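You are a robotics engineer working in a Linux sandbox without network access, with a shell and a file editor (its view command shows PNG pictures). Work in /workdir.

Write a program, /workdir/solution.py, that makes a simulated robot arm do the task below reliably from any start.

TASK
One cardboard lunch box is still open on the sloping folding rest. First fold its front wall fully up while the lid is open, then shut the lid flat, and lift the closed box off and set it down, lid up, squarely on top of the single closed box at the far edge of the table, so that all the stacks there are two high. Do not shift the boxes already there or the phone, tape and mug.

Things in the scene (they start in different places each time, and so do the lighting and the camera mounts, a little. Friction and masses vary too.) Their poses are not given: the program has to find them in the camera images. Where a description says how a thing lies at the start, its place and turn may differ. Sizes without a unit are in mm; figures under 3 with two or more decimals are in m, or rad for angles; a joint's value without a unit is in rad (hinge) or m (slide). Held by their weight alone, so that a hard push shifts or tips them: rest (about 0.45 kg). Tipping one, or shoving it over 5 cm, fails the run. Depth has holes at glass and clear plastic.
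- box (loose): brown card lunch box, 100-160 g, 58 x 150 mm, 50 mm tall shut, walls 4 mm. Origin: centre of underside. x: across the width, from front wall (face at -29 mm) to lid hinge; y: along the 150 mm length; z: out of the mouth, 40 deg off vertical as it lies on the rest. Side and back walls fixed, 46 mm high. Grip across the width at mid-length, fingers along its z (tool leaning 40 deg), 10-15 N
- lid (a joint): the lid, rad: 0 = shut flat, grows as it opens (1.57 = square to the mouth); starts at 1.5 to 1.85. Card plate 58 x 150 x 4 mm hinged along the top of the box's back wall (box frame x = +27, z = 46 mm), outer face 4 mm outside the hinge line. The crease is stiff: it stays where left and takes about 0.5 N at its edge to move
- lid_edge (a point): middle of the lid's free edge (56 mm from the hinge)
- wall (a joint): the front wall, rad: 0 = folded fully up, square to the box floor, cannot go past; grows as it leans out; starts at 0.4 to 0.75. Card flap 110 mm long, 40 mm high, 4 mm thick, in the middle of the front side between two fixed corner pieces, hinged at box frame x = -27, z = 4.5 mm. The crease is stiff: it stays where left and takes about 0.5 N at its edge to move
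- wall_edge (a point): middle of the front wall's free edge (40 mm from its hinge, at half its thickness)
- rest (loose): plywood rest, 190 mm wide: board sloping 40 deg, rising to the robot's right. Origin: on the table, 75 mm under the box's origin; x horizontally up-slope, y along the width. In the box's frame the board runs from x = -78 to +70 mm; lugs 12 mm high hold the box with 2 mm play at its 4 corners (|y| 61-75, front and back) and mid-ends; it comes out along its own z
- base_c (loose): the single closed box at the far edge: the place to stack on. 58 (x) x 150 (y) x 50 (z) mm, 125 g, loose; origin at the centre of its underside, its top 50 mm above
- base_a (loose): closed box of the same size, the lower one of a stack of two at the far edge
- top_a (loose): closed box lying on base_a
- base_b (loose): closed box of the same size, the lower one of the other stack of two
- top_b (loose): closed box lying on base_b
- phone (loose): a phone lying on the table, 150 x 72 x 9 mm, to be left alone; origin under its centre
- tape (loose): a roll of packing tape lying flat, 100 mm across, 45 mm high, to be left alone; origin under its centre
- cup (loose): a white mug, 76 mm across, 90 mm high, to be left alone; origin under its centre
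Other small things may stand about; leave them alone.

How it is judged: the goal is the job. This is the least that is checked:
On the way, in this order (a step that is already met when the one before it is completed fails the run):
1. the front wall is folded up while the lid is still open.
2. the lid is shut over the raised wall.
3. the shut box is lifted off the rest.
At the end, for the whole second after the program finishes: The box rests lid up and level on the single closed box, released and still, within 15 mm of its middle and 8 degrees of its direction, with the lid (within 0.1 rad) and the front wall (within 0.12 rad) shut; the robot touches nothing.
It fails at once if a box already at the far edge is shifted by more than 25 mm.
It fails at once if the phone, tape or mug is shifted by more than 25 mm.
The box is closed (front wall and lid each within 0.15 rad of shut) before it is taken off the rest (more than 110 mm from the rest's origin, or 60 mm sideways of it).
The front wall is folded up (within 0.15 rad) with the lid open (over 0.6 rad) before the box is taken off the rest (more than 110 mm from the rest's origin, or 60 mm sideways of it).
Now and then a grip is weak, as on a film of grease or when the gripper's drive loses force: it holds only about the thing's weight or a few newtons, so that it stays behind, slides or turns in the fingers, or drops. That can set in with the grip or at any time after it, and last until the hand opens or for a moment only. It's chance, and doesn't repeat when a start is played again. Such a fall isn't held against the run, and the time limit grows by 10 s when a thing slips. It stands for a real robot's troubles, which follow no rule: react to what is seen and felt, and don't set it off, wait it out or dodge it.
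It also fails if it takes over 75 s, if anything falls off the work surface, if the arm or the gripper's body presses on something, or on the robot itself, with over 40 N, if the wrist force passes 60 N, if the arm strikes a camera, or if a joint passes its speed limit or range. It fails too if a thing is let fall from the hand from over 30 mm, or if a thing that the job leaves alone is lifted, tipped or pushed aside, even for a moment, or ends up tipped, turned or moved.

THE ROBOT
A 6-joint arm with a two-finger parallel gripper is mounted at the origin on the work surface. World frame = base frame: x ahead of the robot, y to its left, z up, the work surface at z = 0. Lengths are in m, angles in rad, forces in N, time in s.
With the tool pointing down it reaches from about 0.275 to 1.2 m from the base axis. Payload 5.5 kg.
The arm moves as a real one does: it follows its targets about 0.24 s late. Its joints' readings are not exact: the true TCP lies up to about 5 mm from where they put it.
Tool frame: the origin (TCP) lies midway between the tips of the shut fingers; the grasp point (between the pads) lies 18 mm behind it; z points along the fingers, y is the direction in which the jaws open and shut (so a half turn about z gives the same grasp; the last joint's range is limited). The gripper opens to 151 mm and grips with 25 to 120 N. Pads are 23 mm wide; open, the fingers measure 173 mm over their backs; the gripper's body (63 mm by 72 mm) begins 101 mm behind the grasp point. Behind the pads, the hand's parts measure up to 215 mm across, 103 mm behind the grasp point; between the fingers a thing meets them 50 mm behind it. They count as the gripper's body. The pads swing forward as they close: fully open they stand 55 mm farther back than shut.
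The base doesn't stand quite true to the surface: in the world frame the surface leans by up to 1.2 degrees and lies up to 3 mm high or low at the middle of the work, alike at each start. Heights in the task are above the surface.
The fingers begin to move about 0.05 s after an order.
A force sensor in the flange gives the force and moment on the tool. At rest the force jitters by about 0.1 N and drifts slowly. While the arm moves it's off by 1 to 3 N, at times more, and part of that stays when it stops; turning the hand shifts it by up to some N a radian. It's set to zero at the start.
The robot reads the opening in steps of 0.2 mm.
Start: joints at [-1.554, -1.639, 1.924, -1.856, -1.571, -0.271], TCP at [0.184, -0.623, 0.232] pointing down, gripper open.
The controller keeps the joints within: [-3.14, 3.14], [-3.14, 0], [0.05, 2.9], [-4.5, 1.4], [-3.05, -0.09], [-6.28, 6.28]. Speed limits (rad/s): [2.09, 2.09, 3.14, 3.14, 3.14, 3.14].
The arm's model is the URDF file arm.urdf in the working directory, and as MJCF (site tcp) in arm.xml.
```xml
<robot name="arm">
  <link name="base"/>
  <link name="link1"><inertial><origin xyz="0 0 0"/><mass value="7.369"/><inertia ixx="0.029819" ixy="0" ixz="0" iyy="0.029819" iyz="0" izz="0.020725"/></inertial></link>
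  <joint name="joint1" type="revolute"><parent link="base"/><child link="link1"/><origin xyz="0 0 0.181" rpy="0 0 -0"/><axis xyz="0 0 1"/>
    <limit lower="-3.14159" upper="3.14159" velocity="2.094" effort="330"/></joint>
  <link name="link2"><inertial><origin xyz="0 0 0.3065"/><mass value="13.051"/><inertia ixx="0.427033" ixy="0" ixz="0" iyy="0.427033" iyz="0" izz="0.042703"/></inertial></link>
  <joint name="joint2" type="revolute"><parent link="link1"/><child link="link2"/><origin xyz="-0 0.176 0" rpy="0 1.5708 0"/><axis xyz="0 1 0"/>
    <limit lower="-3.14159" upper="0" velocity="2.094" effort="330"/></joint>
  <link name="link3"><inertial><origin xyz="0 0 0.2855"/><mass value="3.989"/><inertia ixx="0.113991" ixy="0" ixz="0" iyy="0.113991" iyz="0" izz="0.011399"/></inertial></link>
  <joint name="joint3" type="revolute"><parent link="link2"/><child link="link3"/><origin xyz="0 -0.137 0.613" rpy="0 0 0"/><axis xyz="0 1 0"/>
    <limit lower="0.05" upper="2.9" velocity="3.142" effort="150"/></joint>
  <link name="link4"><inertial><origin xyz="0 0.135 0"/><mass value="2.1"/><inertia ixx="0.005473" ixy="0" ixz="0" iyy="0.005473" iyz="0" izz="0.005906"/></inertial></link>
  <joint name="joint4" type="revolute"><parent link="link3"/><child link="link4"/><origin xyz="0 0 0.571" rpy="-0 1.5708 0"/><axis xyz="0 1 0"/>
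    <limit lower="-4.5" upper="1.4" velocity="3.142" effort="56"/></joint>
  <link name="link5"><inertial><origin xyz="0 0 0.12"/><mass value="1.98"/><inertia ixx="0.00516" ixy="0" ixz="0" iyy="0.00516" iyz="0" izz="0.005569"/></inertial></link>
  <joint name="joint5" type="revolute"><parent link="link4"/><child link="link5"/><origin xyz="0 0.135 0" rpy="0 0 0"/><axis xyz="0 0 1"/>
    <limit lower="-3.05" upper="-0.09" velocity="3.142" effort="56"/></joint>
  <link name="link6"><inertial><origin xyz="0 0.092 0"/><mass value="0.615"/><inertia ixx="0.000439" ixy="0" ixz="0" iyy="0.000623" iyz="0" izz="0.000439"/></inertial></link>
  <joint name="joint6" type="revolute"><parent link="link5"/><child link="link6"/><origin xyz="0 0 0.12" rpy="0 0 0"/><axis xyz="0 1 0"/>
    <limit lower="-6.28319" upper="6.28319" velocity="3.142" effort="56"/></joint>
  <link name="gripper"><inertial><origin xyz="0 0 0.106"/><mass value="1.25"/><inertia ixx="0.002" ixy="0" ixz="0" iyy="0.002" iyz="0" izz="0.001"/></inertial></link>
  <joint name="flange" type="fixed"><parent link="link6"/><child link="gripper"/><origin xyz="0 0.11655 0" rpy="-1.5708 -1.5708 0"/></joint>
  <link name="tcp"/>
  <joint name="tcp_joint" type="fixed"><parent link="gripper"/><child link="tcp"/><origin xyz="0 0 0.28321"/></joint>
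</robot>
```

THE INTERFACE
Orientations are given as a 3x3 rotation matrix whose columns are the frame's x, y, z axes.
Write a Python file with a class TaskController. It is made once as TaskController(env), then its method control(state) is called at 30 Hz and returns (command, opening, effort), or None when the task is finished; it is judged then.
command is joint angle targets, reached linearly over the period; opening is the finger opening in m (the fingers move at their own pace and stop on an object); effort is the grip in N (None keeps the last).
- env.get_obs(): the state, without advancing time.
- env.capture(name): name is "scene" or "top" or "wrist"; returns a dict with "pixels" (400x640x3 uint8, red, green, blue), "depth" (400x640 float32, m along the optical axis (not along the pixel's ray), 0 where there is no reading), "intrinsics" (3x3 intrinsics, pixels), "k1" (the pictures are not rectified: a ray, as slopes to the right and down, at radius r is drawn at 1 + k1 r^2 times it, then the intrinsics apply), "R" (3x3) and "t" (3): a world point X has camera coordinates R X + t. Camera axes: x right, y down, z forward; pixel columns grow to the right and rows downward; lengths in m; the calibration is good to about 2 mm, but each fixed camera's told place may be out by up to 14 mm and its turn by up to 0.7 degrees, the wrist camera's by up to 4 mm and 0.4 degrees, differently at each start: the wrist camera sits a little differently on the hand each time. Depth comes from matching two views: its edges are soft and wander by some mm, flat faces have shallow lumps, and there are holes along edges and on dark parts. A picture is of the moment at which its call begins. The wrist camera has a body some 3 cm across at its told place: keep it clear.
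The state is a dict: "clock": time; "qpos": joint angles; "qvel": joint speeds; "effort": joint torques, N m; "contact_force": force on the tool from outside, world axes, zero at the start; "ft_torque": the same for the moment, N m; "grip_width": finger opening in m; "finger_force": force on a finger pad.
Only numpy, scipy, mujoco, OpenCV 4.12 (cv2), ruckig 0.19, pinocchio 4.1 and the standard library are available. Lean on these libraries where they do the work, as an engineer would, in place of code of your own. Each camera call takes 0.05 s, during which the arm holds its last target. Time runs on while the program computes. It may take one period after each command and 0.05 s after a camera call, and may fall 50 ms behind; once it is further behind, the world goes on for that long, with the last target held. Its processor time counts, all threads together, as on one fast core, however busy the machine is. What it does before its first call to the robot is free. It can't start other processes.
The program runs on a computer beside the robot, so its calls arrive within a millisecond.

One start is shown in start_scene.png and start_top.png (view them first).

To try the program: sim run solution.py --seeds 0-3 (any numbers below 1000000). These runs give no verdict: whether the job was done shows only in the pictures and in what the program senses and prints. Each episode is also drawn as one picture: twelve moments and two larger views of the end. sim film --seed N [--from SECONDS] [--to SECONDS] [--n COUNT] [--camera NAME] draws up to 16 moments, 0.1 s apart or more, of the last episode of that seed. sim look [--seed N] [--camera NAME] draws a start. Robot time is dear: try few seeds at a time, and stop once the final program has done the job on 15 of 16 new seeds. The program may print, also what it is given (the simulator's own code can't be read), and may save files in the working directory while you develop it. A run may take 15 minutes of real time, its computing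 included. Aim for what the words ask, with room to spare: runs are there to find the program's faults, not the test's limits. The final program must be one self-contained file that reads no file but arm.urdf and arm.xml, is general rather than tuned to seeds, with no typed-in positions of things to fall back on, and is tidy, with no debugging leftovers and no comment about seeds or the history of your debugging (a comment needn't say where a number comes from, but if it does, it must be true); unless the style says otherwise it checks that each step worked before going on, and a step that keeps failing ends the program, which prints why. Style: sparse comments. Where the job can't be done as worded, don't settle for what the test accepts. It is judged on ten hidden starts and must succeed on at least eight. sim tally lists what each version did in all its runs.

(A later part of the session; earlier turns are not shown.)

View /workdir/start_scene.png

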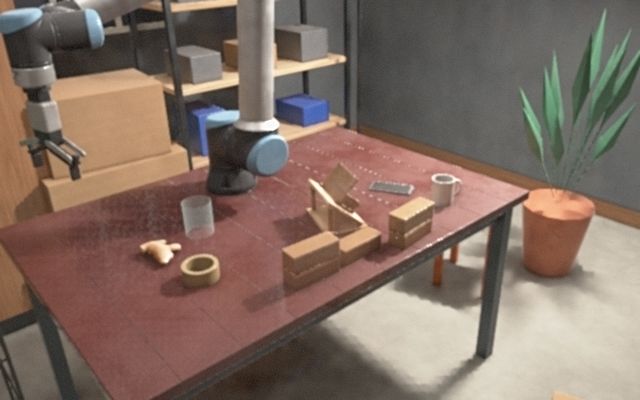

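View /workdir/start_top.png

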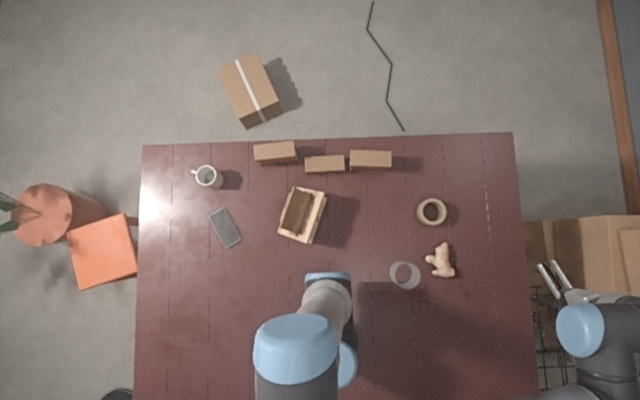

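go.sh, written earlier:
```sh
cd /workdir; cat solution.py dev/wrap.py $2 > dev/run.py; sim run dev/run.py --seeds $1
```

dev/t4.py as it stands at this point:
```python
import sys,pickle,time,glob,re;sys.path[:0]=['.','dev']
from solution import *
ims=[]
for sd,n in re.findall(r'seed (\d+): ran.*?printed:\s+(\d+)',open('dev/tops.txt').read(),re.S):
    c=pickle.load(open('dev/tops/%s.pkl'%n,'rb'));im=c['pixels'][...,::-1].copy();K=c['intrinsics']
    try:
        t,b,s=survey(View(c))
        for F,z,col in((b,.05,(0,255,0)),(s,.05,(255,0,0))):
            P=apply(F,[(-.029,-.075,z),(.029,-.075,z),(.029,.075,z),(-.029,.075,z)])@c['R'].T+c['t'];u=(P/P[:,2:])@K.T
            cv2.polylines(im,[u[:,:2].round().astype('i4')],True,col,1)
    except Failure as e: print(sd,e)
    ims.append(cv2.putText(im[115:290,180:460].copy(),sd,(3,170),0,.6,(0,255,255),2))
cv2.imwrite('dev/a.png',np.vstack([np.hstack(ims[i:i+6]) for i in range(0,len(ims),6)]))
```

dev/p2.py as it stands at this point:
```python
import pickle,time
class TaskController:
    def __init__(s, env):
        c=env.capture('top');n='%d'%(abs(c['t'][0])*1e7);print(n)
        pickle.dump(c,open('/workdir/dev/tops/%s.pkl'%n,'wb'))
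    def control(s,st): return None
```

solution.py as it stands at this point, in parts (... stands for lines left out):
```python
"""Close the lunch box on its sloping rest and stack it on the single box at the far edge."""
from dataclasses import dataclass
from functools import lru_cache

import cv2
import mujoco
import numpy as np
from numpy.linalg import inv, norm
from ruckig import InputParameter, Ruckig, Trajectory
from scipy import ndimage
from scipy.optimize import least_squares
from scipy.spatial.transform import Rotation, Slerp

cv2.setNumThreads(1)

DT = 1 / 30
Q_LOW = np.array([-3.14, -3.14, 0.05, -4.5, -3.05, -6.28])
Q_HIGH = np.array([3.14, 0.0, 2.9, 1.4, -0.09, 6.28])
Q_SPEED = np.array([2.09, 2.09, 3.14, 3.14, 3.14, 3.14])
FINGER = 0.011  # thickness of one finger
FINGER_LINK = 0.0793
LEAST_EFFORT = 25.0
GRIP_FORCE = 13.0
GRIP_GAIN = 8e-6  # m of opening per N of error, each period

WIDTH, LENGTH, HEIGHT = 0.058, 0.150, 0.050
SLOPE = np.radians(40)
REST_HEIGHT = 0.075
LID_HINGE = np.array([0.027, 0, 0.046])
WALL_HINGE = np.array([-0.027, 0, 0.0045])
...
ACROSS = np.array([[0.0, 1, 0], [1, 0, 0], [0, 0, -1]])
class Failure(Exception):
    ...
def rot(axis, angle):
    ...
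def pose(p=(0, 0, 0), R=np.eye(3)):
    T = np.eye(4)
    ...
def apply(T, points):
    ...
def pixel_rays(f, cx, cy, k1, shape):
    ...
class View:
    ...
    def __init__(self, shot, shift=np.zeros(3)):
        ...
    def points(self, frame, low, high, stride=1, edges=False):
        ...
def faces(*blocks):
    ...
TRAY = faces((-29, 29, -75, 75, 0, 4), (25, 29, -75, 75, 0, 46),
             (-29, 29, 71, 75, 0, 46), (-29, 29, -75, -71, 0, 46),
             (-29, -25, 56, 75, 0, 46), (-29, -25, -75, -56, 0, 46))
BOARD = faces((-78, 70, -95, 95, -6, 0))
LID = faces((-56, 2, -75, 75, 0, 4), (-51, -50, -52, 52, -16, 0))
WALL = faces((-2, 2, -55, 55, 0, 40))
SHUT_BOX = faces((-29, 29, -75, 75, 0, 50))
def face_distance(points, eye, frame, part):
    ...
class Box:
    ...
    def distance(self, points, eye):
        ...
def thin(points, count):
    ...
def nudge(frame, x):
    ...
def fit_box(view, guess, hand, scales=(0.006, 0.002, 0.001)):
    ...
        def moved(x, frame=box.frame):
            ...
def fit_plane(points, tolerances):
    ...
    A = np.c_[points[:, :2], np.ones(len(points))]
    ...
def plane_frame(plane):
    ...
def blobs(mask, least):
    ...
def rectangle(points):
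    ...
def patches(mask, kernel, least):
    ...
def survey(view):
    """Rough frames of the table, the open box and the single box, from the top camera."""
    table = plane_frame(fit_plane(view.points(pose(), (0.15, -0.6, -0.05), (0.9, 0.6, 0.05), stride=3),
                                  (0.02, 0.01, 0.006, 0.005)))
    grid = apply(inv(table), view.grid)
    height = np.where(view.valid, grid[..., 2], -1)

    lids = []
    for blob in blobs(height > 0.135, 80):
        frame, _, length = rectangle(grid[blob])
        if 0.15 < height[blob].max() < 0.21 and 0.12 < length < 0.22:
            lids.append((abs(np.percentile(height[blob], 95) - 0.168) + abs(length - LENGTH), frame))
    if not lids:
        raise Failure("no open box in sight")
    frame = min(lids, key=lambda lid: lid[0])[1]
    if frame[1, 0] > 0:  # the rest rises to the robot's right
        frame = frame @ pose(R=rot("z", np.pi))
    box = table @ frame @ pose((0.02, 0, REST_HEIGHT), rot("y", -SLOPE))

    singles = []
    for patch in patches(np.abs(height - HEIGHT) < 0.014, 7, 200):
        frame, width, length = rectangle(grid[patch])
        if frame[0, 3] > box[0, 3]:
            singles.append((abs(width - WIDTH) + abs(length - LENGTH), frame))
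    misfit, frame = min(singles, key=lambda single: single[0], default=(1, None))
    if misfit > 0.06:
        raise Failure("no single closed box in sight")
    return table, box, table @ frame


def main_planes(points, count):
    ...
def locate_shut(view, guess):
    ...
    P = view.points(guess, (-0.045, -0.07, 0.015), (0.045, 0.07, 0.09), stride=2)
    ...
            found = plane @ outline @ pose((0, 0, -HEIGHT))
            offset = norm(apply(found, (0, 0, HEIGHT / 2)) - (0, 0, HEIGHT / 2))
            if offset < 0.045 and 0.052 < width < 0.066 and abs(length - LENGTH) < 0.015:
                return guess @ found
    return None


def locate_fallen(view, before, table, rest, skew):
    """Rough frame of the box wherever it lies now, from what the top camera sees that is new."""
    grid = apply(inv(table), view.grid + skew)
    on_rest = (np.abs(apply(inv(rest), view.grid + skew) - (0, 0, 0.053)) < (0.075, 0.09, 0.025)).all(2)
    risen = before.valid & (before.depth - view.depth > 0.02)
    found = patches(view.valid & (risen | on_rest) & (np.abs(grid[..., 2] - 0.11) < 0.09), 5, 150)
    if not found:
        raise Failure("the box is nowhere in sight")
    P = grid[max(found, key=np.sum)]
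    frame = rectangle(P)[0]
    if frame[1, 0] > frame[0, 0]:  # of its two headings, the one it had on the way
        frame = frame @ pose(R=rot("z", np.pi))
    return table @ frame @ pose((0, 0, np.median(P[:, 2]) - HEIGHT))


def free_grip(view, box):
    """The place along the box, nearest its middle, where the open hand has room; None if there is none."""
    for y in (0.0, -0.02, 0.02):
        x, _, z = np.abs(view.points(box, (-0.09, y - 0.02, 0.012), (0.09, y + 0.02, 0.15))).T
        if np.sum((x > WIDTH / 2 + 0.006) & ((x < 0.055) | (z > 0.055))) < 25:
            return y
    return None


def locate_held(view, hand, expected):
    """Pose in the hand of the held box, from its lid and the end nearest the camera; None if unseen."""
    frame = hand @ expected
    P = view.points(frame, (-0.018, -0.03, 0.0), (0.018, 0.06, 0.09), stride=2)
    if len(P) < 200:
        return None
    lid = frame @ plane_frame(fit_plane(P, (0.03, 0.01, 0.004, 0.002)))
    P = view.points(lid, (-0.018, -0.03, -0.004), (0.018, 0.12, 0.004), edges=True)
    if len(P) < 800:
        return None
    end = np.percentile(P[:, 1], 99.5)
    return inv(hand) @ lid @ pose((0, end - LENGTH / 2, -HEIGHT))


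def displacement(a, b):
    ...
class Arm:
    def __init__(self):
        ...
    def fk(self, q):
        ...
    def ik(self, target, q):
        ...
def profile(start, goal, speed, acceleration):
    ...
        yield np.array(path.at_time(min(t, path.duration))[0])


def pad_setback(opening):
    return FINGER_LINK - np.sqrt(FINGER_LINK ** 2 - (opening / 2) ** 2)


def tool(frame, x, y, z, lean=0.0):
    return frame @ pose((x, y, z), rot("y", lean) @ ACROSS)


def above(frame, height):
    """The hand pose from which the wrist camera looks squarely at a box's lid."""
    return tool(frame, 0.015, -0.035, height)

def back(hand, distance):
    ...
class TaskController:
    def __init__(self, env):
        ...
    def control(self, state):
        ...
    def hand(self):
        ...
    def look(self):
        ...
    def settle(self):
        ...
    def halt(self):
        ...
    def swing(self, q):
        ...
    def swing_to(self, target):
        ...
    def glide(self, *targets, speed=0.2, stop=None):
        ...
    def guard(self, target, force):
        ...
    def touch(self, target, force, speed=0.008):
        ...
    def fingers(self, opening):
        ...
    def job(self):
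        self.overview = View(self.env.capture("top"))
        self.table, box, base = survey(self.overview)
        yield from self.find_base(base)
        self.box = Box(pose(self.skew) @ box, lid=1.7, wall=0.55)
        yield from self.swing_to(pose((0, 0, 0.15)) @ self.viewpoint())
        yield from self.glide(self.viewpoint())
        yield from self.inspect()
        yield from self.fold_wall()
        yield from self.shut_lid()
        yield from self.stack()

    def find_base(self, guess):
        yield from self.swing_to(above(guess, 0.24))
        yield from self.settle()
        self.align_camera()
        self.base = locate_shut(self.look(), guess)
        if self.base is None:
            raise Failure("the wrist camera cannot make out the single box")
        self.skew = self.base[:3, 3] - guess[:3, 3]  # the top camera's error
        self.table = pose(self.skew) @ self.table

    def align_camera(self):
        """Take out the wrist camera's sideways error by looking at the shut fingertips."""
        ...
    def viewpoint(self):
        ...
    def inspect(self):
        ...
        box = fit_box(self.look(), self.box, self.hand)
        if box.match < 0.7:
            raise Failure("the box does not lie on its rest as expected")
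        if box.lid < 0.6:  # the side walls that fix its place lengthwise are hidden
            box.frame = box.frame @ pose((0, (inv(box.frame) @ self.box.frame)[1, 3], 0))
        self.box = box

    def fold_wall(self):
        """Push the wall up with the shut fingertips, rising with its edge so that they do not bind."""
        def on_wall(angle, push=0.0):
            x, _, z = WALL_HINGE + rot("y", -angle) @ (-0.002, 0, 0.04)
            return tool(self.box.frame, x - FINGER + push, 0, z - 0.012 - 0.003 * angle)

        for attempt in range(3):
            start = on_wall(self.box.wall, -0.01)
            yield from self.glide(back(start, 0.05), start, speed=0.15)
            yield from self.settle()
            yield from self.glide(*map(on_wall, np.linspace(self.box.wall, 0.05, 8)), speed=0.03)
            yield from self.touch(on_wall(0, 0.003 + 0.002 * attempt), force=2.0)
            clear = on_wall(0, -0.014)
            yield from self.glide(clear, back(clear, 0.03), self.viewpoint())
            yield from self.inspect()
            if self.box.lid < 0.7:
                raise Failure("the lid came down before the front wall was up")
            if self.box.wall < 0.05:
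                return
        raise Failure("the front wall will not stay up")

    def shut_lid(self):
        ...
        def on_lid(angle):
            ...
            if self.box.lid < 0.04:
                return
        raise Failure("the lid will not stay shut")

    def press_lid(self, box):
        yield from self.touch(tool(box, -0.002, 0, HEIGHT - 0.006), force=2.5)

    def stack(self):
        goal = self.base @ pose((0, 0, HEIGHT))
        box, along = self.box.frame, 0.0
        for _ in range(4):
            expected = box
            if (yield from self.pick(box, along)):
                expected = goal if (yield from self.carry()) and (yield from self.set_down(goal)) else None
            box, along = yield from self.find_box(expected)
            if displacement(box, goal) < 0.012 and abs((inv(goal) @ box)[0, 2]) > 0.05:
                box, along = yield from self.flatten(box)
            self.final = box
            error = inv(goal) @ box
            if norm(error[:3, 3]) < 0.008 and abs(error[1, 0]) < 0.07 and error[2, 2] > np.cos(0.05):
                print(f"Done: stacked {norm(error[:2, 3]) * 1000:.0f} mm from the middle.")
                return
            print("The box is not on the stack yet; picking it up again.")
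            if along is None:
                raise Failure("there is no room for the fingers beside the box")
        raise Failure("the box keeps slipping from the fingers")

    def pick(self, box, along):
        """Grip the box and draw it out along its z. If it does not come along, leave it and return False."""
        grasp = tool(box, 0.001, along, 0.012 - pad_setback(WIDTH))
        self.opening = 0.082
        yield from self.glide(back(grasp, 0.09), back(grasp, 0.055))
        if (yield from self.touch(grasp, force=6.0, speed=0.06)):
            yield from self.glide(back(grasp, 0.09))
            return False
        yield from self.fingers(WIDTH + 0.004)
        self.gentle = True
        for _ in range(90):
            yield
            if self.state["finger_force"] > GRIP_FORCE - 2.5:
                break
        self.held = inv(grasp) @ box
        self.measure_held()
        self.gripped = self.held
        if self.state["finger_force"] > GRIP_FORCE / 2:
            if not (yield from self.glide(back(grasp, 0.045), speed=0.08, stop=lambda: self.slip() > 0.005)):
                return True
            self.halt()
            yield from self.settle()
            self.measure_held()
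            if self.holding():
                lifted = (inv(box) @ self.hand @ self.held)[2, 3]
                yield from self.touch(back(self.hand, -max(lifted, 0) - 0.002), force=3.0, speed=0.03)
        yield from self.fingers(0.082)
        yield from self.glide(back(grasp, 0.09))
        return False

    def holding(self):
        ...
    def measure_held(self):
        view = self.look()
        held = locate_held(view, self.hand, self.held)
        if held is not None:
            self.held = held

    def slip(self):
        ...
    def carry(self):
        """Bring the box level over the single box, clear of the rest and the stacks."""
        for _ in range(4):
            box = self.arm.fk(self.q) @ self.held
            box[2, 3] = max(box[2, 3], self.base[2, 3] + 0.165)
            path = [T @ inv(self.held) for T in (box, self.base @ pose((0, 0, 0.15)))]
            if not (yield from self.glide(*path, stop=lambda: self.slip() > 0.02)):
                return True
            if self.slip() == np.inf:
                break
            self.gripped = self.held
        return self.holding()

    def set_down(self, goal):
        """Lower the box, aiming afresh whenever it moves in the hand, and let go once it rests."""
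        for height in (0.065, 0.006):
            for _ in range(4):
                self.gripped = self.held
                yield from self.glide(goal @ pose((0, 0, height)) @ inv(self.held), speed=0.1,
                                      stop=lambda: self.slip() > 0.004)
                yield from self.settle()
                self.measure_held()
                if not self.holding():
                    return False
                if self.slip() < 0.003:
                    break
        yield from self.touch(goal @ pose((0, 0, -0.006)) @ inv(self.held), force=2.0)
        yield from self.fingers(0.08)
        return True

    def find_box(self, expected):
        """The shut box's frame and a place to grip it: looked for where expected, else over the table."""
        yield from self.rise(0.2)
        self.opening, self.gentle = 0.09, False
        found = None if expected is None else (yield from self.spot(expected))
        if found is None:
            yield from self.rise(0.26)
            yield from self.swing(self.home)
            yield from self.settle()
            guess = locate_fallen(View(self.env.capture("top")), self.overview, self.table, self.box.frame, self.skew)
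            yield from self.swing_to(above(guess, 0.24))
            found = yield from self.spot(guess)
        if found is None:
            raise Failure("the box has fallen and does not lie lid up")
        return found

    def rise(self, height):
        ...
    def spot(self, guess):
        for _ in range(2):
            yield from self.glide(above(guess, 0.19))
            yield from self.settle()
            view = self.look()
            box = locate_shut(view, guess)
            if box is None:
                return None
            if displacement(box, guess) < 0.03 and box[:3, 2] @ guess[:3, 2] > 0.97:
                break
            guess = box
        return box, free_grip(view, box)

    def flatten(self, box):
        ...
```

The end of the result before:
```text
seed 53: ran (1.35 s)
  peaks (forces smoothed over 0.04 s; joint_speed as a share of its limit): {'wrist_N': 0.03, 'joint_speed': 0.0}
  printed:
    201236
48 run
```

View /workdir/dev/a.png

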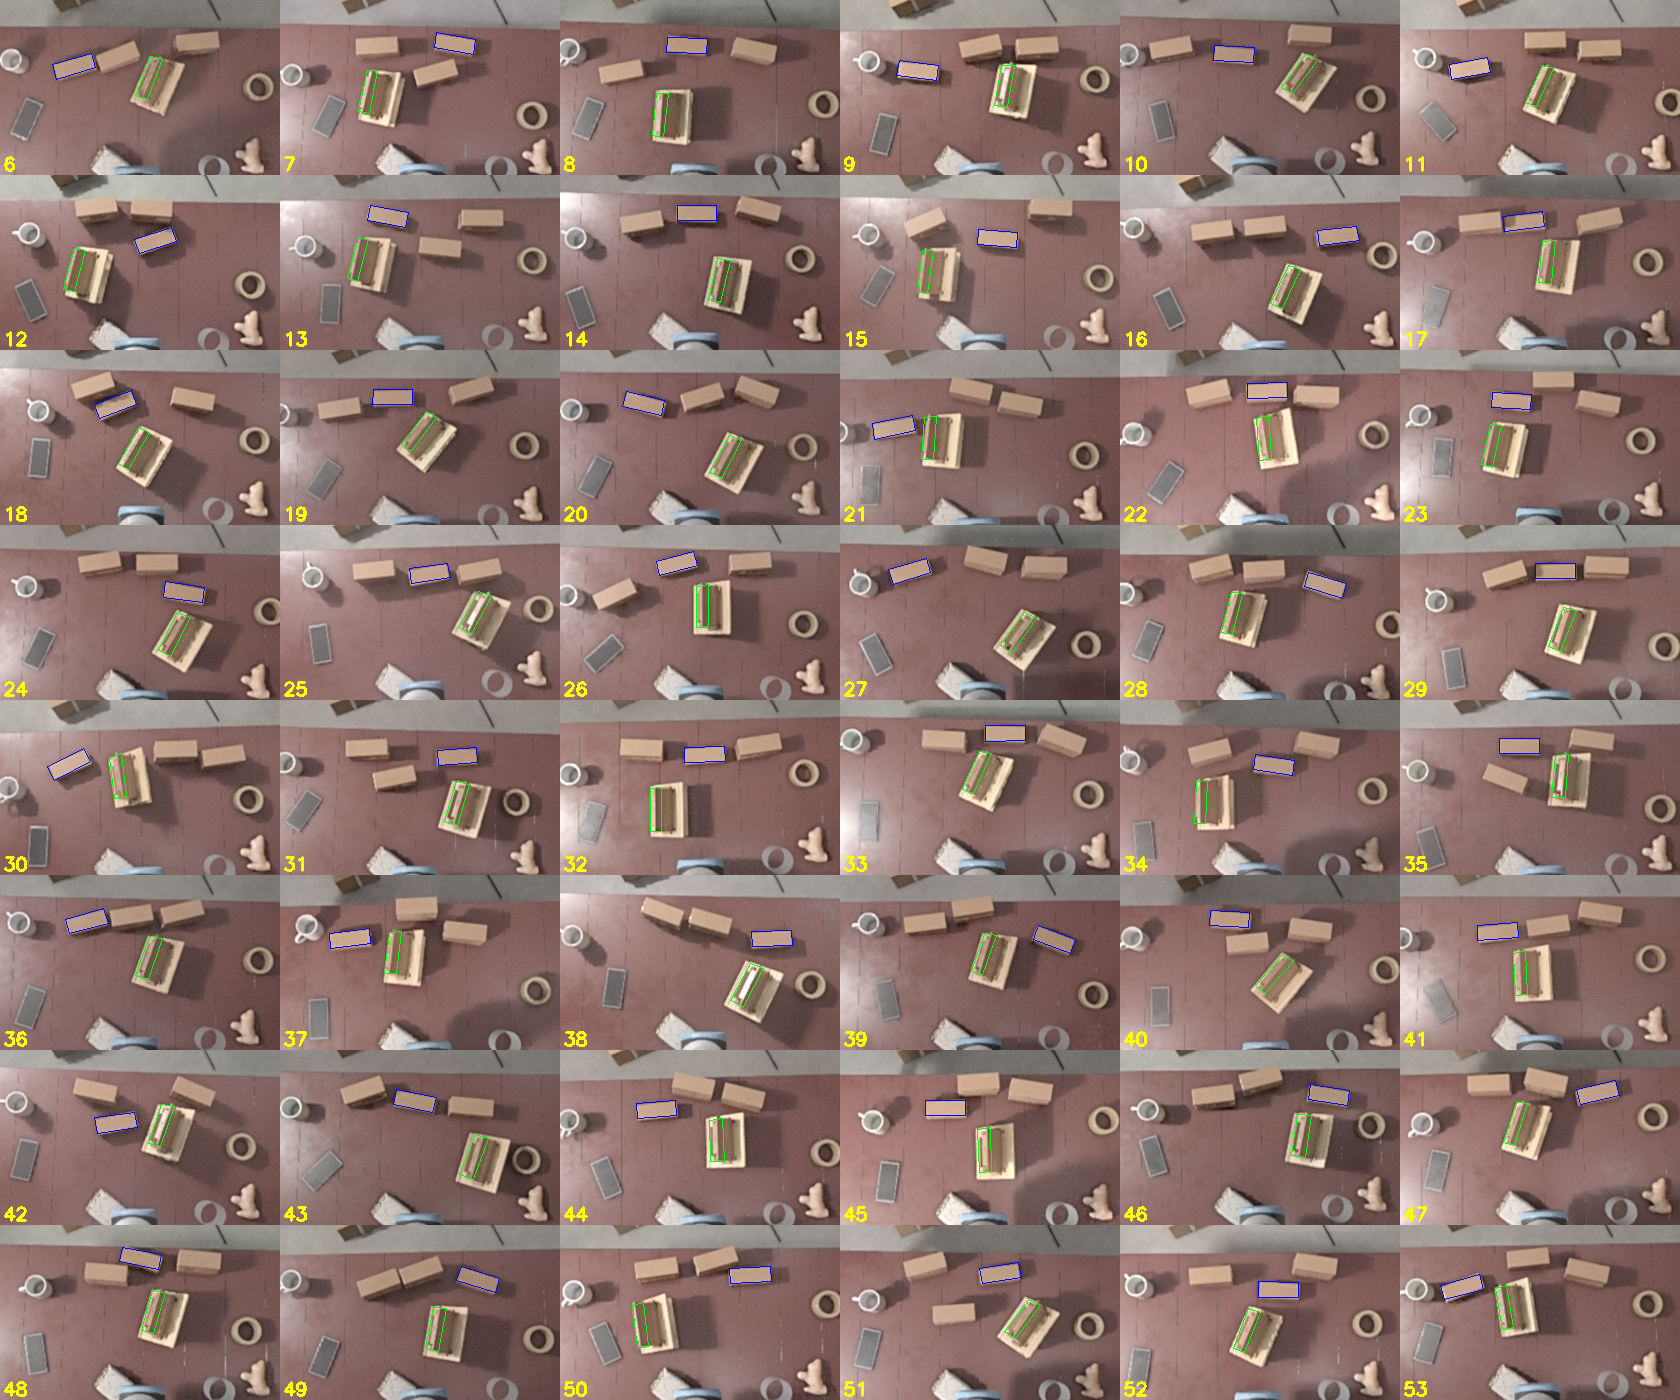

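```bash
cd /workdir; python - <<'E'
s=open('solution.py').read()
s=s.replace("from scipy.spatial.transform","from scipy.spatial import cKDTree\nfrom scipy.spatial.transform")
s=s.replace("from functools import lru_cache\n","from functools import lru_cache\nfrom itertools import product\n")
s=s.replace("if frame[0, 3] > box[0, 3]:","if frame[0, 3] > box[0, 3] - 0.1:")
a=s.index("def free_grip");b=s.index("def locate_held")
s=s[:a]+s[b:]
s=s.replace('''def tool(frame, x, y, z, lean=0.0):
    return frame @ pose((x, y, z), rot("y", lean) @ ACROSS)
''','''def tool(frame, x, y, z, lean=0.0, pitch=0.0):
    return frame @ pose((x, y, z), rot("y", lean) @ rot("x", pitch) @ ACROSS)
''')
s=s.replace('''class TaskController''','''def hand_spheres(opening):
    """Centres (tool frame) and radii of spheres that cover the hand and its camera."""
    y, z = opening / 2, -pad_setback(opening)
    finger = [(x, y + 0.005, z - d, 0.007) for x in (-0.007, 0, 0.007) for d in np.arange(0.005, 0.045, 0.007)]
    for x in (-0.011, 0, 0.011):
        finger.append((x / 2, y + 0.009, z - 0.052, 0.011))
        finger += list(np.linspace((x, y + 0.023, z - 0.068, 0.011), (x, 0.023, -0.147, 0.011), 8))
    body = [(0, 0, -d, 0.048) for d in np.arange(0.16, 0.3, 0.02)] + [(0.098, -0.015, -0.223, 0.03)]
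    spheres = np.vstack([finger, np.multiply(finger, (1, -1, 1, 1)), body])
    return spheres[:, :3], spheres[:, 3]


class Obstacles:
    """The points of a view that stand up from a frame's xy plane, outside a footprint round its origin."""

    def __init__(self, view, frame, half_width, half_length):
        P = view.points(frame, (-0.45, -0.35, 0.02), (0.45, 0.35, 0.16))
        self.tree = cKDTree(apply(frame, P[(np.abs(P[:, :2]) > (half_width, half_length)).any(1)]))

    def room(self, hand, opening):
        """The hand's least clearance, up to ROOM, on its way in along the fingers to this pose."""
        centres, radii = hand_spheres(opening)
        path = [apply(back(hand, d), centres) for d in np.arange(0, 0.09, 0.015)]
        return min(ROOM, (self.tree.query(path, distance_upper_bound=0.07)[0] - radii).min())


def roomiest(options, room, step):
    """The first of the options with clearance close to the best."""
    rooms = []
    for option in options:
        rooms.append(room(*option))
        if rooms[-1] >= ROOM:
            return option
    if max(rooms) < 0:
        raise Failure(f"there is no room for the hand to {step}")
    return next(option for option, r in zip(options, rooms) if r > max(rooms) - 0.002)


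class TaskController''')
s=s.replace("GRIP_FORCE = 13.0\n","ROOM = 0.015  # clearance that counts as enough\nGRIP_FORCE = 13.0\n")
open('solution.py','w').write(s)
E
cat > dev/t5.py <<'E'
import sys,pickle,time,glob,re;sys.path[:0]=['.','dev']
import solution
from solution import *
solution.ROOM=.03
np.set_printoptions(precision=0,suppress=True,linewidth=200)
for sd,n in re.findall(r'seed (\d+): ran.*?printed:\s+(\d+)',open('dev/tops.txt').read(),re.S):
    c=pickle.load(open('dev/tops/%s.pkl'%n,'rb'));v=View(c);t,b,s=survey(v)
    foot=b@pose(R=rot('y',SLOPE))@pose((-.008,0,-.075))
    o=Obstacles(v,foot,.09,.11);ob=Obstacles(v,s,.036,.083)
    t0=time.time()
    W=np.array([[o.room(tool(b,-.078,y,.02,l,p),0) for y in(0,-.02,-.04,.02,.04)] for l,p in((0,0),(0,.35),(0,-.35),(.35,0),(.35,.35))])*1e3
    t0=time.time()-t0
    G=np.array([[o.room(tool(b,0,y,.0065,0,p),.074) for y in(0,-.015,-.03,.015,.03)] for p in(0,.35,-.35)])*1e3
    Q=np.array([[ob.room(tool(s,0,y,.0565,0,p),.066) for y in(0,-.015,-.03,.015,.03)] for p in(0,.35,-.35)])*1e3
    if min(W[0,0],G[0,0],Q[0,0])<20: print(sd,round(t0,2),'wall',*W,'\n    grasp',*G,'\n    place',*Q)
E
python dev/t5.py
```

```text
6 0.02 wall [ -7.   6.  21. -10. -10.] [20. 30. 30.  4. -9.] [-10. -10.  -5. -10. -10.] [13. 28. 30.  1. -9.] [30. 30. 30. 16.  3.] 
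    grasp [24. 30. 30. 17.  7.] [30. 30. 30. 30. 25.] [ 6. 15. 21. -2. -6.] 
    place [30. 30. 30. 30. 30.] [30. 30. 30. 30. 30.] [30. 30. 30. 30. 30.]
18 0.02 wall [30. 30. 30. 30. 30.] [30. 30. 30. 30. 30.] [30. 30. 30. 30. 30.] [30. 30. 30. 30. 30.] [30. 30. 30. 30. 30.] 
    grasp [30. 30. 30. 30. 30.] [30. 30. 30. 30. 30.] [30. 30. 30. 30. 30.] 
    place [14. 14. 16. 12. 12.] [14. 15. 19. 12. 12.] [10. 10. 13. 12. 12.]
21 0.02 wall [16. 30. 30.  8.  5.] [25. 30. 30. 11.  5.] [ 5. 11. 26.  6.  5.] [24. 30. 30. 14. 12.] [26. 30. 30. 15. 11.] 
    grasp [30. 30. 30. 30. 30.] [30. 30. 30. 30. 30.] [30. 30. 30. 30. 30.] 
    place [30. 30. 30. 30. 30.] [30. 30. 30. 30. 30.] [30. 30. 30. 30. 30.]
35 0.02 wall [-2. -8. -8. 15. 30.] [-8. -7. -1. -9.  0.] [28. 10. -6. 30. 15.] [25. 23. 23. 30. 30.] [23. 25. 27. 23. 27.] 
    grasp [30. 30. 30. 30. 30.] [30. 30. 30. 30. 30.] [30. 30. 30. 30. 30.] 
    place [30. 30. 30. 30. 30.] [30. 30. 30. 30. 30.] [30. 30. 30. 30. 26.]
40 0.02 wall [-5.  9. 16. -9. -9.] [17. 28. 30.  5. -7.] [ -9. -10.  -3. -10. -10.] [19. 30. 30.  4. -7.] [30. 30. 30. 23.  7.] 
    grasp [27. 30. 30. 18. 10.] [30. 30. 30. 30. 29.] [ 9. 15. 23.  9.  9.] 
    place [30. 30. 30. 30. 30.] [25. 24. 21. 26. 28.] [30. 30. 30. 30. 30.]
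42 0.02 wall [14. 14. 13. 16. 23.] [10. 14. 22.  9. 11.] [17. 12. 10. 25. 30.] [30. 30. 30. 30. 30.] [30. 30. 30. 30. 30.] 
    grasp [30. 30. 30. 30. 30.] [30. 30. 30. 30. 30.] [30. 30. 30. 30. 30.] 
    place [23. 23. 28. 23. 25.] [26. 30. 30. 21. 17.] [24. 20. 17. 29. 30.]
```

```bash
cd /workdir; python - <<'E'
s=open('solution.py').read()
def R(a,b):
    global s
    assert s.count(a)==1,a
    s=s.replace(a,b)
R('''        self.box = Box(pose(self.skew) @ box, lid=1.7, wall=0.55)
''','''        self.box = Box(pose(self.skew) @ box, lid=1.7, wall=0.55)
''')
R('''        yield from self.inspect()
        yield from self.fold_wall()
        yield from self.shut_lid()
        yield from self.stack()
''','''        yield from self.inspect()
        footprint = self.box.frame @ pose(R=rot("y", SLOPE)) @ pose((-0.008, 0, -REST_HEIGHT))
        around = Obstacles(self.overview, footprint, 0.09, 0.11)
        yield from self.fold_wall(around)
        yield from self.shut_lid()
        yield from self.stack(around)
''')
R('''        self.base = locate_shut(self.look(), guess)
''','''        view = self.look()
        self.base = locate_shut(view, guess)
''')
R('''        self.table = pose(self.skew) @ self.table
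''','''        self.table = pose(self.skew) @ self.table
        self.overview.grid += self.skew
        self.around_base = Obstacles(view, self.base)
''')
R("frame, half_width, half_length):","frame, half_width=WIDTH / 2 + 0.006, half_length=LENGTH / 2 + 0.008):")
R('''    def fold_wall(self):''','''    def fold_wall(self, around):''')
R('''        def on_wall(angle, push=0.0):
            x, _, z = WALL_HINGE + rot("y", -angle) @ (-0.002, 0, 0.04)
            return tool(self.box.frame, x - FINGER + push, 0, z - 0.012 - 0.003 * angle)

        for attempt in range(3):
            start = on_wall(self.box.wall, -0.01)
            yield from self.glide(back(start, 0.05), start, speed=0.15)
            yield from self.settle()
            yield from self.glide(*map(on_wall, np.linspace(self.box.wall, 0.05, 8)), speed=0.03)
            yield from self.touch(on_wall(0, 0.003 + 0.002 * attempt), force=2.0)
            clear = on_wall(0, -0.014)
            yield from self.glide(clear, back(clear, 0.03), self.viewpoint())
''','''        def on_wall(angle, push, lean, pitch, along):
            x, _, z = WALL_HINGE + rot("y", -angle) @ (-0.002, 0, 0.04)
            return back(tool(self.box.frame, x - FINGER + push, along, z, lean, pitch), -0.012 - 0.003 * angle)

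        stances = list(product((0, 0.15), (0, 0.35, -0.35), (0, -0.018, 0.018, -0.036, 0.036)))
        stance = roomiest(stances, lambda *s: around.room(on_wall(self.box.wall, -0.01, *s), 0), "fold the wall")
        for attempt in range(3):
            start = on_wall(self.box.wall, -0.01, *stance)
            yield from self.glide(back(start, 0.09), start, speed=0.15)
            yield from self.settle()
            yield from self.glide(*[on_wall(a, 0, *stance) for a in np.linspace(self.box.wall, 0.05, 8)], speed=0.03)
            yield from self.touch(on_wall(0, 0.003 + 0.002 * attempt, *stance), force=2.0)
            clear = on_wall(0, -0.014, *stance)
            yield from self.glide(clear, back(clear, 0.07), self.viewpoint())
''')
a=s.index("    def stack(self):");b=s.index("        yield from self.fingers(WIDTH + 0.004)")
s=s[:a]+'''    def stack(self, around):
        goal = self.base @ pose((0, 0, HEIGHT))
        box = self.box.frame
        for _ in range(4):
            expected = box
            if (yield from self.pick(box, self.choose_grasp(box, around, goal))):
                expected = goal if (yield from self.carry()) and (yield from self.set_down(goal)) else None
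            box, around = yield from self.find_box(expected)
            if displacement(box, goal) < 0.012 and abs((inv(goal) @ box)[0, 2]) > 0.05:
                box, around = yield from self.flatten(box)
            self.final = box
            error = inv(goal) @ box
            if norm(error[:3, 3]) < 0.008 and abs(error[1, 0]) < 0.07 and error[2, 2] > np.cos(0.05):
                print(f"Done: stacked {norm(error[:2, 3]) * 1000:.0f} mm from the middle.")
                return
            print("The box is not on the stack yet; picking it up again.")
        raise Failure("the box keeps slipping from the fingers")

    def choose_grasp(self, box, around, goal):
        """Square and at mid-length, unless the hand then lacks room here or at the goal."""
        def grasp(frame, pitch, along):
            return back(tool(frame, 0.001, along, 0.03, pitch=pitch), -0.018 - pad_setback(WIDTH))

        def room(*option):
            return min(around.room(grasp(box, *option), OPEN_TO_PICK),
                       self.around_base.room(grasp(goal, *option), OPEN_TO_LEAVE) + 0.005)

        options = list(product((0, 0.35, -0.35), (0, -0.015, 0.015, -0.03, 0.03)))
        return grasp(box, *roomiest(options, room, "grip the box"))

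    def pick(self, box, grasp):
        """Grip the box and draw it out along its z. If it does not come along, leave it and return False."""
        self.opening = OPEN_TO_PICK
        yield from self.glide(back(grasp, 0.09), back(grasp, 0.05))
        if (yield from self.touch(grasp, force=6.0, speed=0.06)):
            yield from self.glide(back(grasp, 0.09))
            return False
'''+s[b:]
R('''            if not (yield from self.glide(back(grasp, 0.045), speed=0.08, stop=lambda: self.slip() > 0.005)):''','''            if not (yield from self.glide(pose(0.045 * box[:3, 2]) @ grasp, speed=0.08, stop=lambda: self.slip() > 0.005)):''')
R('''                lifted = (inv(box) @ self.hand @ self.held)[2, 3]
                yield from self.touch(back(self.hand, -max(lifted, 0) - 0.002), force=3.0, speed=0.03)
        yield from self.fingers(0.082)''','''                lifted = max((inv(box) @ self.hand @ self.held)[2, 3], 0)
                yield from self.touch(pose(-(lifted + 0.002) * box[:3, 2]) @ self.hand, force=3.0, speed=0.03)
        yield from self.fingers(OPEN_TO_PICK)''')
R("self.fingers(0.08)","self.fingers(OPEN_TO_LEAVE)")
R("ROOM = 0.015","OPEN_TO_PICK, OPEN_TO_LEAVE = 0.076, 0.066\nROOM = 0.015")
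R("return box, free_grip(view, box)","return box, Obstacles(view, box)")
R("frame and a place to grip it:","frame and what stands round it:")
R("table, rest, skew):","table, rest):")
s=s.replace("view.grid + skew","view.grid")
R('''            guess = locate_fallen(View(self.env.capture("top")), self.overview, self.table, self.box.frame, self.skew)''','''            guess = locate_fallen(View(self.env.capture("top"), self.skew), self.overview, self.table, self.box.frame)''')
open('solution.py','w').write(s)
E
bash dev/go.sh 6,18,35,40
```

```text
seed 6: ran (39.13 s, 0.77 s of it while the program computed)
  peaks (forces smoothed over 0.04 s; joint_speed as a share of its limit): {'wrist_N': 7.15, 'joint_speed': 0.6}
  printed:
    2.5 base [608.6 236.1  -2. ] [-0.6  1.  17.9] [ 0.     -0.0003  0.    ]
      B [547.3 -71.   79.5] [ -40.7  -26.5 -108.7]
    2.5 box [0. 0. 0.] [ 0. -0. -0.] lid 1.700 wall 0.550 m 0.00
      B [545.1 -69.3  74.2] [ -40.2  -25.2 -107.4]
    6.7 box [ 0. -0.  0.] [0. 0. 0.] lid 1.801 wall 0.458 m 0.96
    13.3 box [ 0.4  0.2 -0.1] [-0.1 -0.2  0. ] lid 1.802 wall -0.022 m 0.97
    20.5 box [ 0.7  0.2 -0.3] [-0.2 -0.2  0.5] lid 0.000 wall -0.000 m 0.98
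    25.7 held [-0.7 -0.7 -7. ] [ 0.1 -0.3 -0. ] w 0.0578 ff 10.9
    25.9 held [-0.9 -0.7 -7.1] [ 0.  -0.1  0. ] w 0.0578 ff 12.4
    Done: stacked 0 mm from the middle.
    37.8 FINAL [-0.4  0.2 50. ] [ 0.  -0.   0.3]
    log 608_236
seed 18: ran (38.98 s, 0.73 s of it while the program computed)
  peaks (forces smoothed over 0.04 s; joint_speed as a share of its limit): {'wrist_N': 9.46, 'joint_speed': 0.6}
  printed:
    2.5 base [624.6 109.1  -0.7] [-0.5  1.2 26.6] [0.     0.0003 0.    ]
      B [443.    4.3  76.2] [ -41.3  -24.7 -111.6]
    2.5 box [0. 0. 0.] [-0.  0. -0.] lid 1.700 wall 0.550 m 0.00
      B [432.5   0.1  75.8] [ -42.6  -23.8 -113.1]
    6.8 box [-0. -0.  0.] [ 0. -0. -0.] lid 1.504 wall 0.505 m 0.96
    13.4 box [-0.1  0.5 -0.1] [ 0.1  0.  -0.2] lid 1.503 wall -0.012 m 0.97
    20.3 box [-0.   0.5 -0.1] [ 0.  -0.2 -0.4] lid 0.002 wall -0.007 m 0.98
    25.5 held [-0.8 -0.2 -7.3] [-0.1 -0.3 -0. ] w 0.0578 ff 10.6
    25.7 held [-0.9 -0.3 -7.4] [-0.1 -0.1 -0. ] w 0.0578 ff 12.3
    Done: stacked 1 mm from the middle.
    37.6 FINAL [ 0.6  0.6 49.8] [ 0.2 -0.5  0.4]
    log 624_109
seed 35: ran (36.75 s, 0.78 s of it while the program computed)
  peaks (forces smoothed over 0.04 s; joint_speed as a share of its limit): {'wrist_N': 10.55, 'joint_speed': 0.59}
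  printed:
    2.4 base [683.1  76.4 -10.3] [-0.8  1.7 -1.4] [0.     0.0007 0.    ]
      B [556.2 -99.5  66.7] [-33.9 -30.  -91.3]
    2.4 box [ 0.  0. -0.] [0. 0. 0.] lid 1.700 wall 0.550 m 0.00
      B [ 547.9 -107.6   70.2] [-35.1 -29.  -91.9]
    6.3 box [-0.  0. -0.] [ 0. -0.  0.] lid 1.796 wall 0.510 m 0.97
    13.0 box [ 0.1  0.3 -0.2] [-0.2  0.1 -0.1] lid 1.785 wall 0.022 m 0.97
    19.2 box [-0.2  0.3 -0.3] [-0.3 -0.2 -0.5] lid 0.006 wall -0.008 m 0.98
    24.5 held [-1.2  0.1 -7. ] [0.3 0.2 0. ] w 0.0576 ff 10.8
    24.9 held [-0.9  0.  -7.1] [ 0.3 -0.1 -0. ] w 0.0576 ff 12.6
    Done: stacked 0 mm from the middle.
    35.4 FINAL [ 0.3 -0.  50.6] [ 0.3 -0.1 -0.2]
    log 683_76
seed 40: ran (37.67 s, 0.77 s of it while the program computed)
  peaks (forces smoothed over 0.04 s; joint_speed as a share of its limit): {'wrist_N': 7.93, 'joint_speed': 0.6}
  printed:
    2.4 base [698.9 124.9  -9. ] [-0.8  1.5 -5.3] [0.     0.0027 0.    ]
      B [463.  -57.6  73.3] [ -47.6  -20.7 -125.7]
    2.4 box [-0.  0.  0.] [-0. -0. -0.] lid 1.700 wall 0.550 m 0.00
      B [457.  -60.9  71.3] [ -46.1  -20.2 -123.4]
    6.5 box [ 0. -0. -0.] [-0. -0. -0.] lid 1.669 wall 0.519 m 0.96
    13.2 box [-0.2 -0.2 -0.2] [-0.   0.1 -0.1] lid 1.663 wall 0.011 m 0.96
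    19.3 box [-0.3 -0.2 -0.1] [-0.1 -0.4 -0.1] lid -0.000 wall -0.000 m 0.98
    24.5 held [-1.   0.3 -6.9] [ 0.1 -0.  -0. ] w 0.0576 ff 10.8
    24.9 held [-0.9  0.2 -7. ] [ 0.1 -0.1 -0. ] w 0.0576 ff 12.6
    Done: stacked 2 mm from the middle.
    36.3 FINAL [-1.8 -0.6 50.1] [ 0.   0.  -0.1]
    log 698_124
seed 6 drawn, picture: /workdir/pics/film_71_6.png
seed 18 drawn, picture: /workdir/pics/film_71_18.png
seed 35 drawn, picture: /workdir/pics/film_71_35.png
seed 40 drawn, picture: /workdir/pics/film_71_40.png
4 run
```

```bash
cd /workdir; cat > dev/inj.sh <<'E'
# seed phase delay duration
cd /workdir; cat solution.py dev/wrap.py > dev/run_$1.py; cat >> dev/run_$1.py <<F
_B2=TaskController
class TaskController(_B2):
    t0=None;done=False
    def control(s,st):
        r=super().control(st)
        if r is None: return r
        ph=s.rows[-1]['ph']
        if s.t0 is None and '$2' in ph and st['finger_force']>11: s.t0=st['clock']+$3
        if s.t0 and s.opening>.064: s.done=True
        if s.t0 and not s.done and s.t0<=st['clock']<s.t0+$4:
            if not hasattr(s,'said'): s.said=1;print('%.1f INJECT'%st['clock'],_fmt(s.hand))
            return r[0],${5:-0.0595},r[2]
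        return r
F
sim run dev/run_$1.py --seeds $1 | grep -v ' box \[\|^      B'
E
bash dev/inj.sh 10 pick/glide 0 9; bash dev/inj.sh 11 carry 0.5 0.5;  bash dev/inj.sh 12 carry 1.5 0.5; bash dev/inj.sh 14 carry 2.2 0.5; bash dev/inj.sh 16 carry 1.5 0.06 0.0585
```

```text
seed 10: ran (47.77 s, 0.78 s of it while the program computed)
  peaks (forces smoothed over 0.04 s; joint_speed as a share of its limit): {'wrist_N': 6.57, 'joint_speed': 0.59}
  printed:
    2.4 base [619.3  87.4  -6.9] [-0.7  1.4 -2.4] [0.     0.0033 0.    ]
    24.7 held [-1.2 -1.6 -6.9] [ 0.1  0.3 -0. ] w 0.0576 ff 10.7
    24.8 INJECT [ 528.  -180.    77.5] [134.2 -40.5 -16.2]
    24.9 held [-1.3 -1.6 -6.9] [0.2 0.4 0. ] w 0.0596 ff 0.3
    25.1 held [ -1.5  -1.4 -10.7] [0.2 0.6 0. ] w 0.0596 ff 0.3
    25.4 held [ -1.5  -1.6 -21.3] [ 0.2  0.5 -0. ] w 0.0596 ff 0.2
    The box is not on the stack yet; picking it up again.
    29.7 FINAL [ -86.2 -273.1   72.3] [ -41.7  -23.2 -115.6]
    34.8 held [-1.3  1.3 -6.3] [0.2 0.3 0. ] w 0.0576 ff 10.8
    35.2 held [-1.2  1.3 -6.3] [ 0.3  0.3 -0. ] w 0.0576 ff 12.4
    Done: stacked 1 mm from the middle.
    46.4 FINAL [-1.1 -0.8 50.2] [ 0.2 -0.2 -0.9]
    log 619_87
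seed 10 drawn, picture: /workdir/pics/film_72_10.png
1 run
seed 11: ran (38.88 s, 0.78 s of it while the program computed)
  peaks (forces smoothed over 0.04 s; joint_speed as a share of its limit): {'wrist_N': 7.62, 'joint_speed': 0.6}
  printed:
    2.6 base [606.8 280.8  -4.6] [-0.7  1.2 10.1] [ 0.     -0.0009  0.    ]
    25.3 held [-0.7 -0.9 -9. ] [ 0.2 -0.3 -0. ] w 0.0578 ff 10.8
    25.6 held [-0.8 -1.  -9. ] [ 0.2 -0.2  0. ] w 0.0578 ff 12.5
    26.9 INJECT [517.8  12.1 123.1] [136.5 -28.9 -12.5]
    27.1 held [ -3.2  -1.2 -10.5] [0.  2.6 0. ] w 0.0596 ff 1.0
    27.5 held [ -2.9  -1.  -10.9] [0.1 2.1 0. ] w 0.0582 ff 18.3
    27.7 held [ -2.8  -1.  -11. ] [-0.   2.1  0. ] w 0.0578 ff 29.8
    Done: stacked 2 mm from the middle.
    37.5 FINAL [ 1.7  0.7 49.6] [ 0.  -0.7  0.1]
    log 606_280
seed 11 drawn, picture: /workdir/pics/film_73_11.png
1 run
seed 12: ran (39.04 s, 0.74 s of it while the program computed)
  peaks (forces smoothed over 0.04 s; joint_speed as a share of its limit): {'wrist_N': 8.57, 'joint_speed': 0.6}
  printed:
    2.6 base [605.2 -65.8  -0.4] [-0.4  1.6 20.2] [0.     0.0009 0.    ]
    25.6 held [-1.1 -0.6 -6.7] [ 0.1  0.2 -0. ] w 0.0578 ff 10.5
    25.8 held [-1.3 -0.6 -6.7] [0.  0.4 0. ] w 0.0578 ff 12.3
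    28.2 INJECT [510.  171.9 167.7] [143.6  11.2  -6.8]
    28.4 held [-3.6 -0.4 -8.7] [-0.   2.9  0. ] w 0.0596 ff 1.0
    28.9 held [-3.2 -0.3 -9.2] [ 0.3  2.5 -0. ] w 0.0578 ff 29.7
    Done: stacked 1 mm from the middle.
    37.7 FINAL [ 0.5 -0.3 50.2] [-0.  -0.6 -0.2]
    log 605_-65
seed 12 drawn, picture: /workdir/pics/film_74_12.png
1 run
seed 14: ran (37.53 s, 0.84 s of it while the program computed)
  peaks (forces smoothed over 0.04 s; joint_speed as a share of its limit): {'wrist_N': 7.8, 'joint_speed': 0.59}
  printed:
    2.4 base [688.5   6.4  -5.5] [-0.4  1.3 -0.9] [ 0. -0.  0.]
    24.8 held [-1.4  0.4 -6.5] [0.2 0.4 0. ] w 0.0578 ff 10.5
    25.0 held [-1.4  0.1 -6.5] [0.2 0.4 0. ] w 0.0578 ff 12.3
    28.1 INJECT [550.  -41.7 158.3] [148.1  48.8  -5.1]
    28.3 held [ -4.    1.  -12.6] [-0.4  3.3  0. ] w 0.0596 ff 1.1
    28.5 held [ -4.3   0.6 -15. ] [-1.5  3.5  0. ] w 0.0596 ff 0.9
    28.7 held [ -3.9   0.6 -15.5] [-1.5  3.1  0. ] w 0.0576 ff 29.2
    Done: stacked 1 mm from the middle.
    36.2 FINAL [ 0.8 -0.3 50.4] [ 0.1 -0.1 -0.5]
    log 688_6
seed 14 drawn, picture: /workdir/pics/film_75_14.png
1 run
seed 16: ran (38.98 s, 0.68 s of it while the program computed)
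  peaks (forces smoothed over 0.04 s; joint_speed as a share of its limit): {'wrist_N': 8.14, 'joint_speed': 0.6}
  printed:
    2.6 base [ 632.2 -280.3    1.1] [-0.1  0.7  6.6] [0.     0.0005 0.    ]
    25.8 held [-1.2  0.9 -7.1] [ 0.2  0.2 -0. ] w 0.0578 ff 11.0
    26.0 held [-1.2  1.1 -7.1] [ 0.3  0.2 -0. ] w 0.0578 ff 12.5
    28.4 INJECT [ 468.5 -113.8  169. ] [144.6  -2.  -11.8]
    28.6 held [-1.5  1.  -7.5] [0.2 0.6 0. ] w 0.0573 ff 27.5
    Done: stacked 1 mm from the middle.
    37.6 FINAL [ 1.  -0.7 50.2] [-0.2 -0.1  0. ]
    log 632_-280
seed 16 drawn, picture: /workdir/pics/film_76_16.png
1 run
```

```bash
cd /workdir; sed -i 's/self.glide(\*path, stop=/self.glide(*path, speed=0.28, stop=/' solution.py; bash dev/inj.sh 11 carry 0.2 0.6 0.07;  bash dev/inj.sh 12 carry 1.4 0.6 0.07; bash dev/inj.sh 14 carry 2.1 0.6 0.07; bash dev/inj.sh 16 carry 2.4 0.6 0.07
```

```text
seed 11: ran (35.9 s, 0.73 s of it while the program computed)
  peaks (forces smoothed over 0.04 s; joint_speed as a share of its limit): {'wrist_N': 8.3, 'joint_speed': 0.6}
  printed:
    2.6 base [606.8 280.8  -4.6] [-0.7  1.2 10.1] [ 0.     -0.0009  0.    ]
    25.3 held [-0.9 -1.6 -9.1] [ 0.2 -0.1 -0. ] w 0.0578 ff 10.9
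    25.6 held [-0.9 -1.5 -9.1] [ 0.2 -0.2 -0. ] w 0.0578 ff 12.5
    26.6 INJECT [518.5  11.3 112.6] [136.5 -28.8 -12.5]
    26.9 held [-33.9  -2.  -30.2] [-0.6 41.6  0. ] w 0.0699 ff 0.0
    27.1 held [-51.6  -1.7 -42.6] [ 0.  47.3 -0.2] w 0.0699 ff 0.1
    27.3 held [-84.   -1.2 -35.8] [ 0.3 80.  -0.3] w 0.0685 ff 0.0
    Stopped: the box has fallen and does not lie lid up
    log 606_280
seed 11 drawn, picture: /workdir/pics/film_77_11.png
1 run
seed 12: ran (54.39 s, 0.84 s of it while the program computed)
  peaks (forces smoothed over 0.04 s; joint_speed as a share of its limit): {'wrist_N': 13.24, 'joint_speed': 0.6}
  printed:
    2.6 base [605.2 -65.8  -0.4] [-0.4  1.6 20.2] [0.     0.0009 0.    ]
    25.6 held [-1.4  0.1 -6.9] [0.1 0.5 0. ] w 0.0578 ff 10.9
    25.9 held [-1.3  0.2 -7. ] [ 0.2  0.4 -0. ] w 0.0578 ff 12.1
    28.1 INJECT [514.  162.5 167. ] [144.2  16.7  -6.9]
    28.2 held [ -6.    1.1 -11.8] [0.4 5.7 0. ] w 0.0641 ff 0.0
    28.5 held [-20.6   6.5 -44. ] [ 2.3 18.8 -0. ] w 0.0701 ff 0.5
    28.7 held [-30.1  14.6 -35.9] [19.8 31.9 -2.7] w 0.0699 ff 0.0
    The box is not on the stack yet; picking it up again.
    37.3 FINAL [ -3.3 157.7   7.9] [ 13.5  11.5 -92.9]
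    42.5 held [ -1.   17.5 -15.1] [-20.    0.1  -0. ] w 0.0578 ff 10.8
    42.7 held [ -1.   17.3 -15. ] [-20.   0.  -0.] w 0.0576 ff 12.4
    Done: stacked 2 mm from the middle.
    53.0 FINAL [ 0.   2.2 50. ] [-0.1 -0.5 -0.5]
    log 605_-65
seed 12 drawn, picture: /workdir/pics/film_78_12.png
1 run
seed 14: ran (51.0 s, 0.78 s of it while the program computed)
  peaks (forces smoothed over 0.04 s; joint_speed as a share of its limit): {'wrist_N': 7.4, 'joint_speed': 0.59}
  printed:
    2.4 base [688.5   6.4  -5.5] [-0.4  1.3 -0.9] [ 0. -0.  0.]
    24.8 held [-1.4 -0.  -6.8] [ 0.1  0.4 -0. ] w 0.0578 ff 10.9
    25.0 held [-1.3  0.1 -6.8] [0.1 0.4 0. ] w 0.0578 ff 12.5
    28.0 INJECT [584.  -29.7 156.6] [146.8  67.3  -4.5]
    The box is not on the stack yet; picking it up again.
    35.5 FINAL [-91.8 -41.7  -0.4] [ 0.  0. -8.]
    40.5 held [-1.  14.6 -6.1] [ 0.1  0.  -0. ] w 0.0578 ff 10.7
    40.7 held [-1.  14.6 -6.1] [ 0.1 -0.1 -0. ] w 0.0576 ff 12.3
    Done: stacked 1 mm from the middle.
    49.6 FINAL [-0.5  0.9 50.4] [0.  0.1 0.5]
    log 688_6
seed 14 drawn, picture: /workdir/pics/film_79_14.png
1 run
seed 16: ran (37.75 s, 0.78 s of it while the program computed)
  peaks (forces smoothed over 0.04 s; joint_speed as a share of its limit): {'wrist_N': 7.69, 'joint_speed': 0.6}
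  printed:
    2.6 base [ 632.2 -280.3    1.1] [-0.1  0.7  6.6] [0.     0.0005 0.    ]
    25.9 held [-1.1  1.4 -7.2] [0.2 0.1 0. ] w 0.0578 ff 10.8
    26.1 held [-1.1  1.6 -7.3] [0.3 0.1 0. ] w 0.0578 ff 12.4
    29.4 INJECT [ 563.1 -208.3  162.5] [144.8  75.8  -6.9]
    29.6 held [ -1.8   5.8 -34.8] [0.1 0.8 0. ] w 0.0690 ff 0.0
    Stopped: the box has fallen and does not lie lid up
    log 632_-280
seed 16 drawn, picture: /workdir/pics/film_80_16.png
1 run
```

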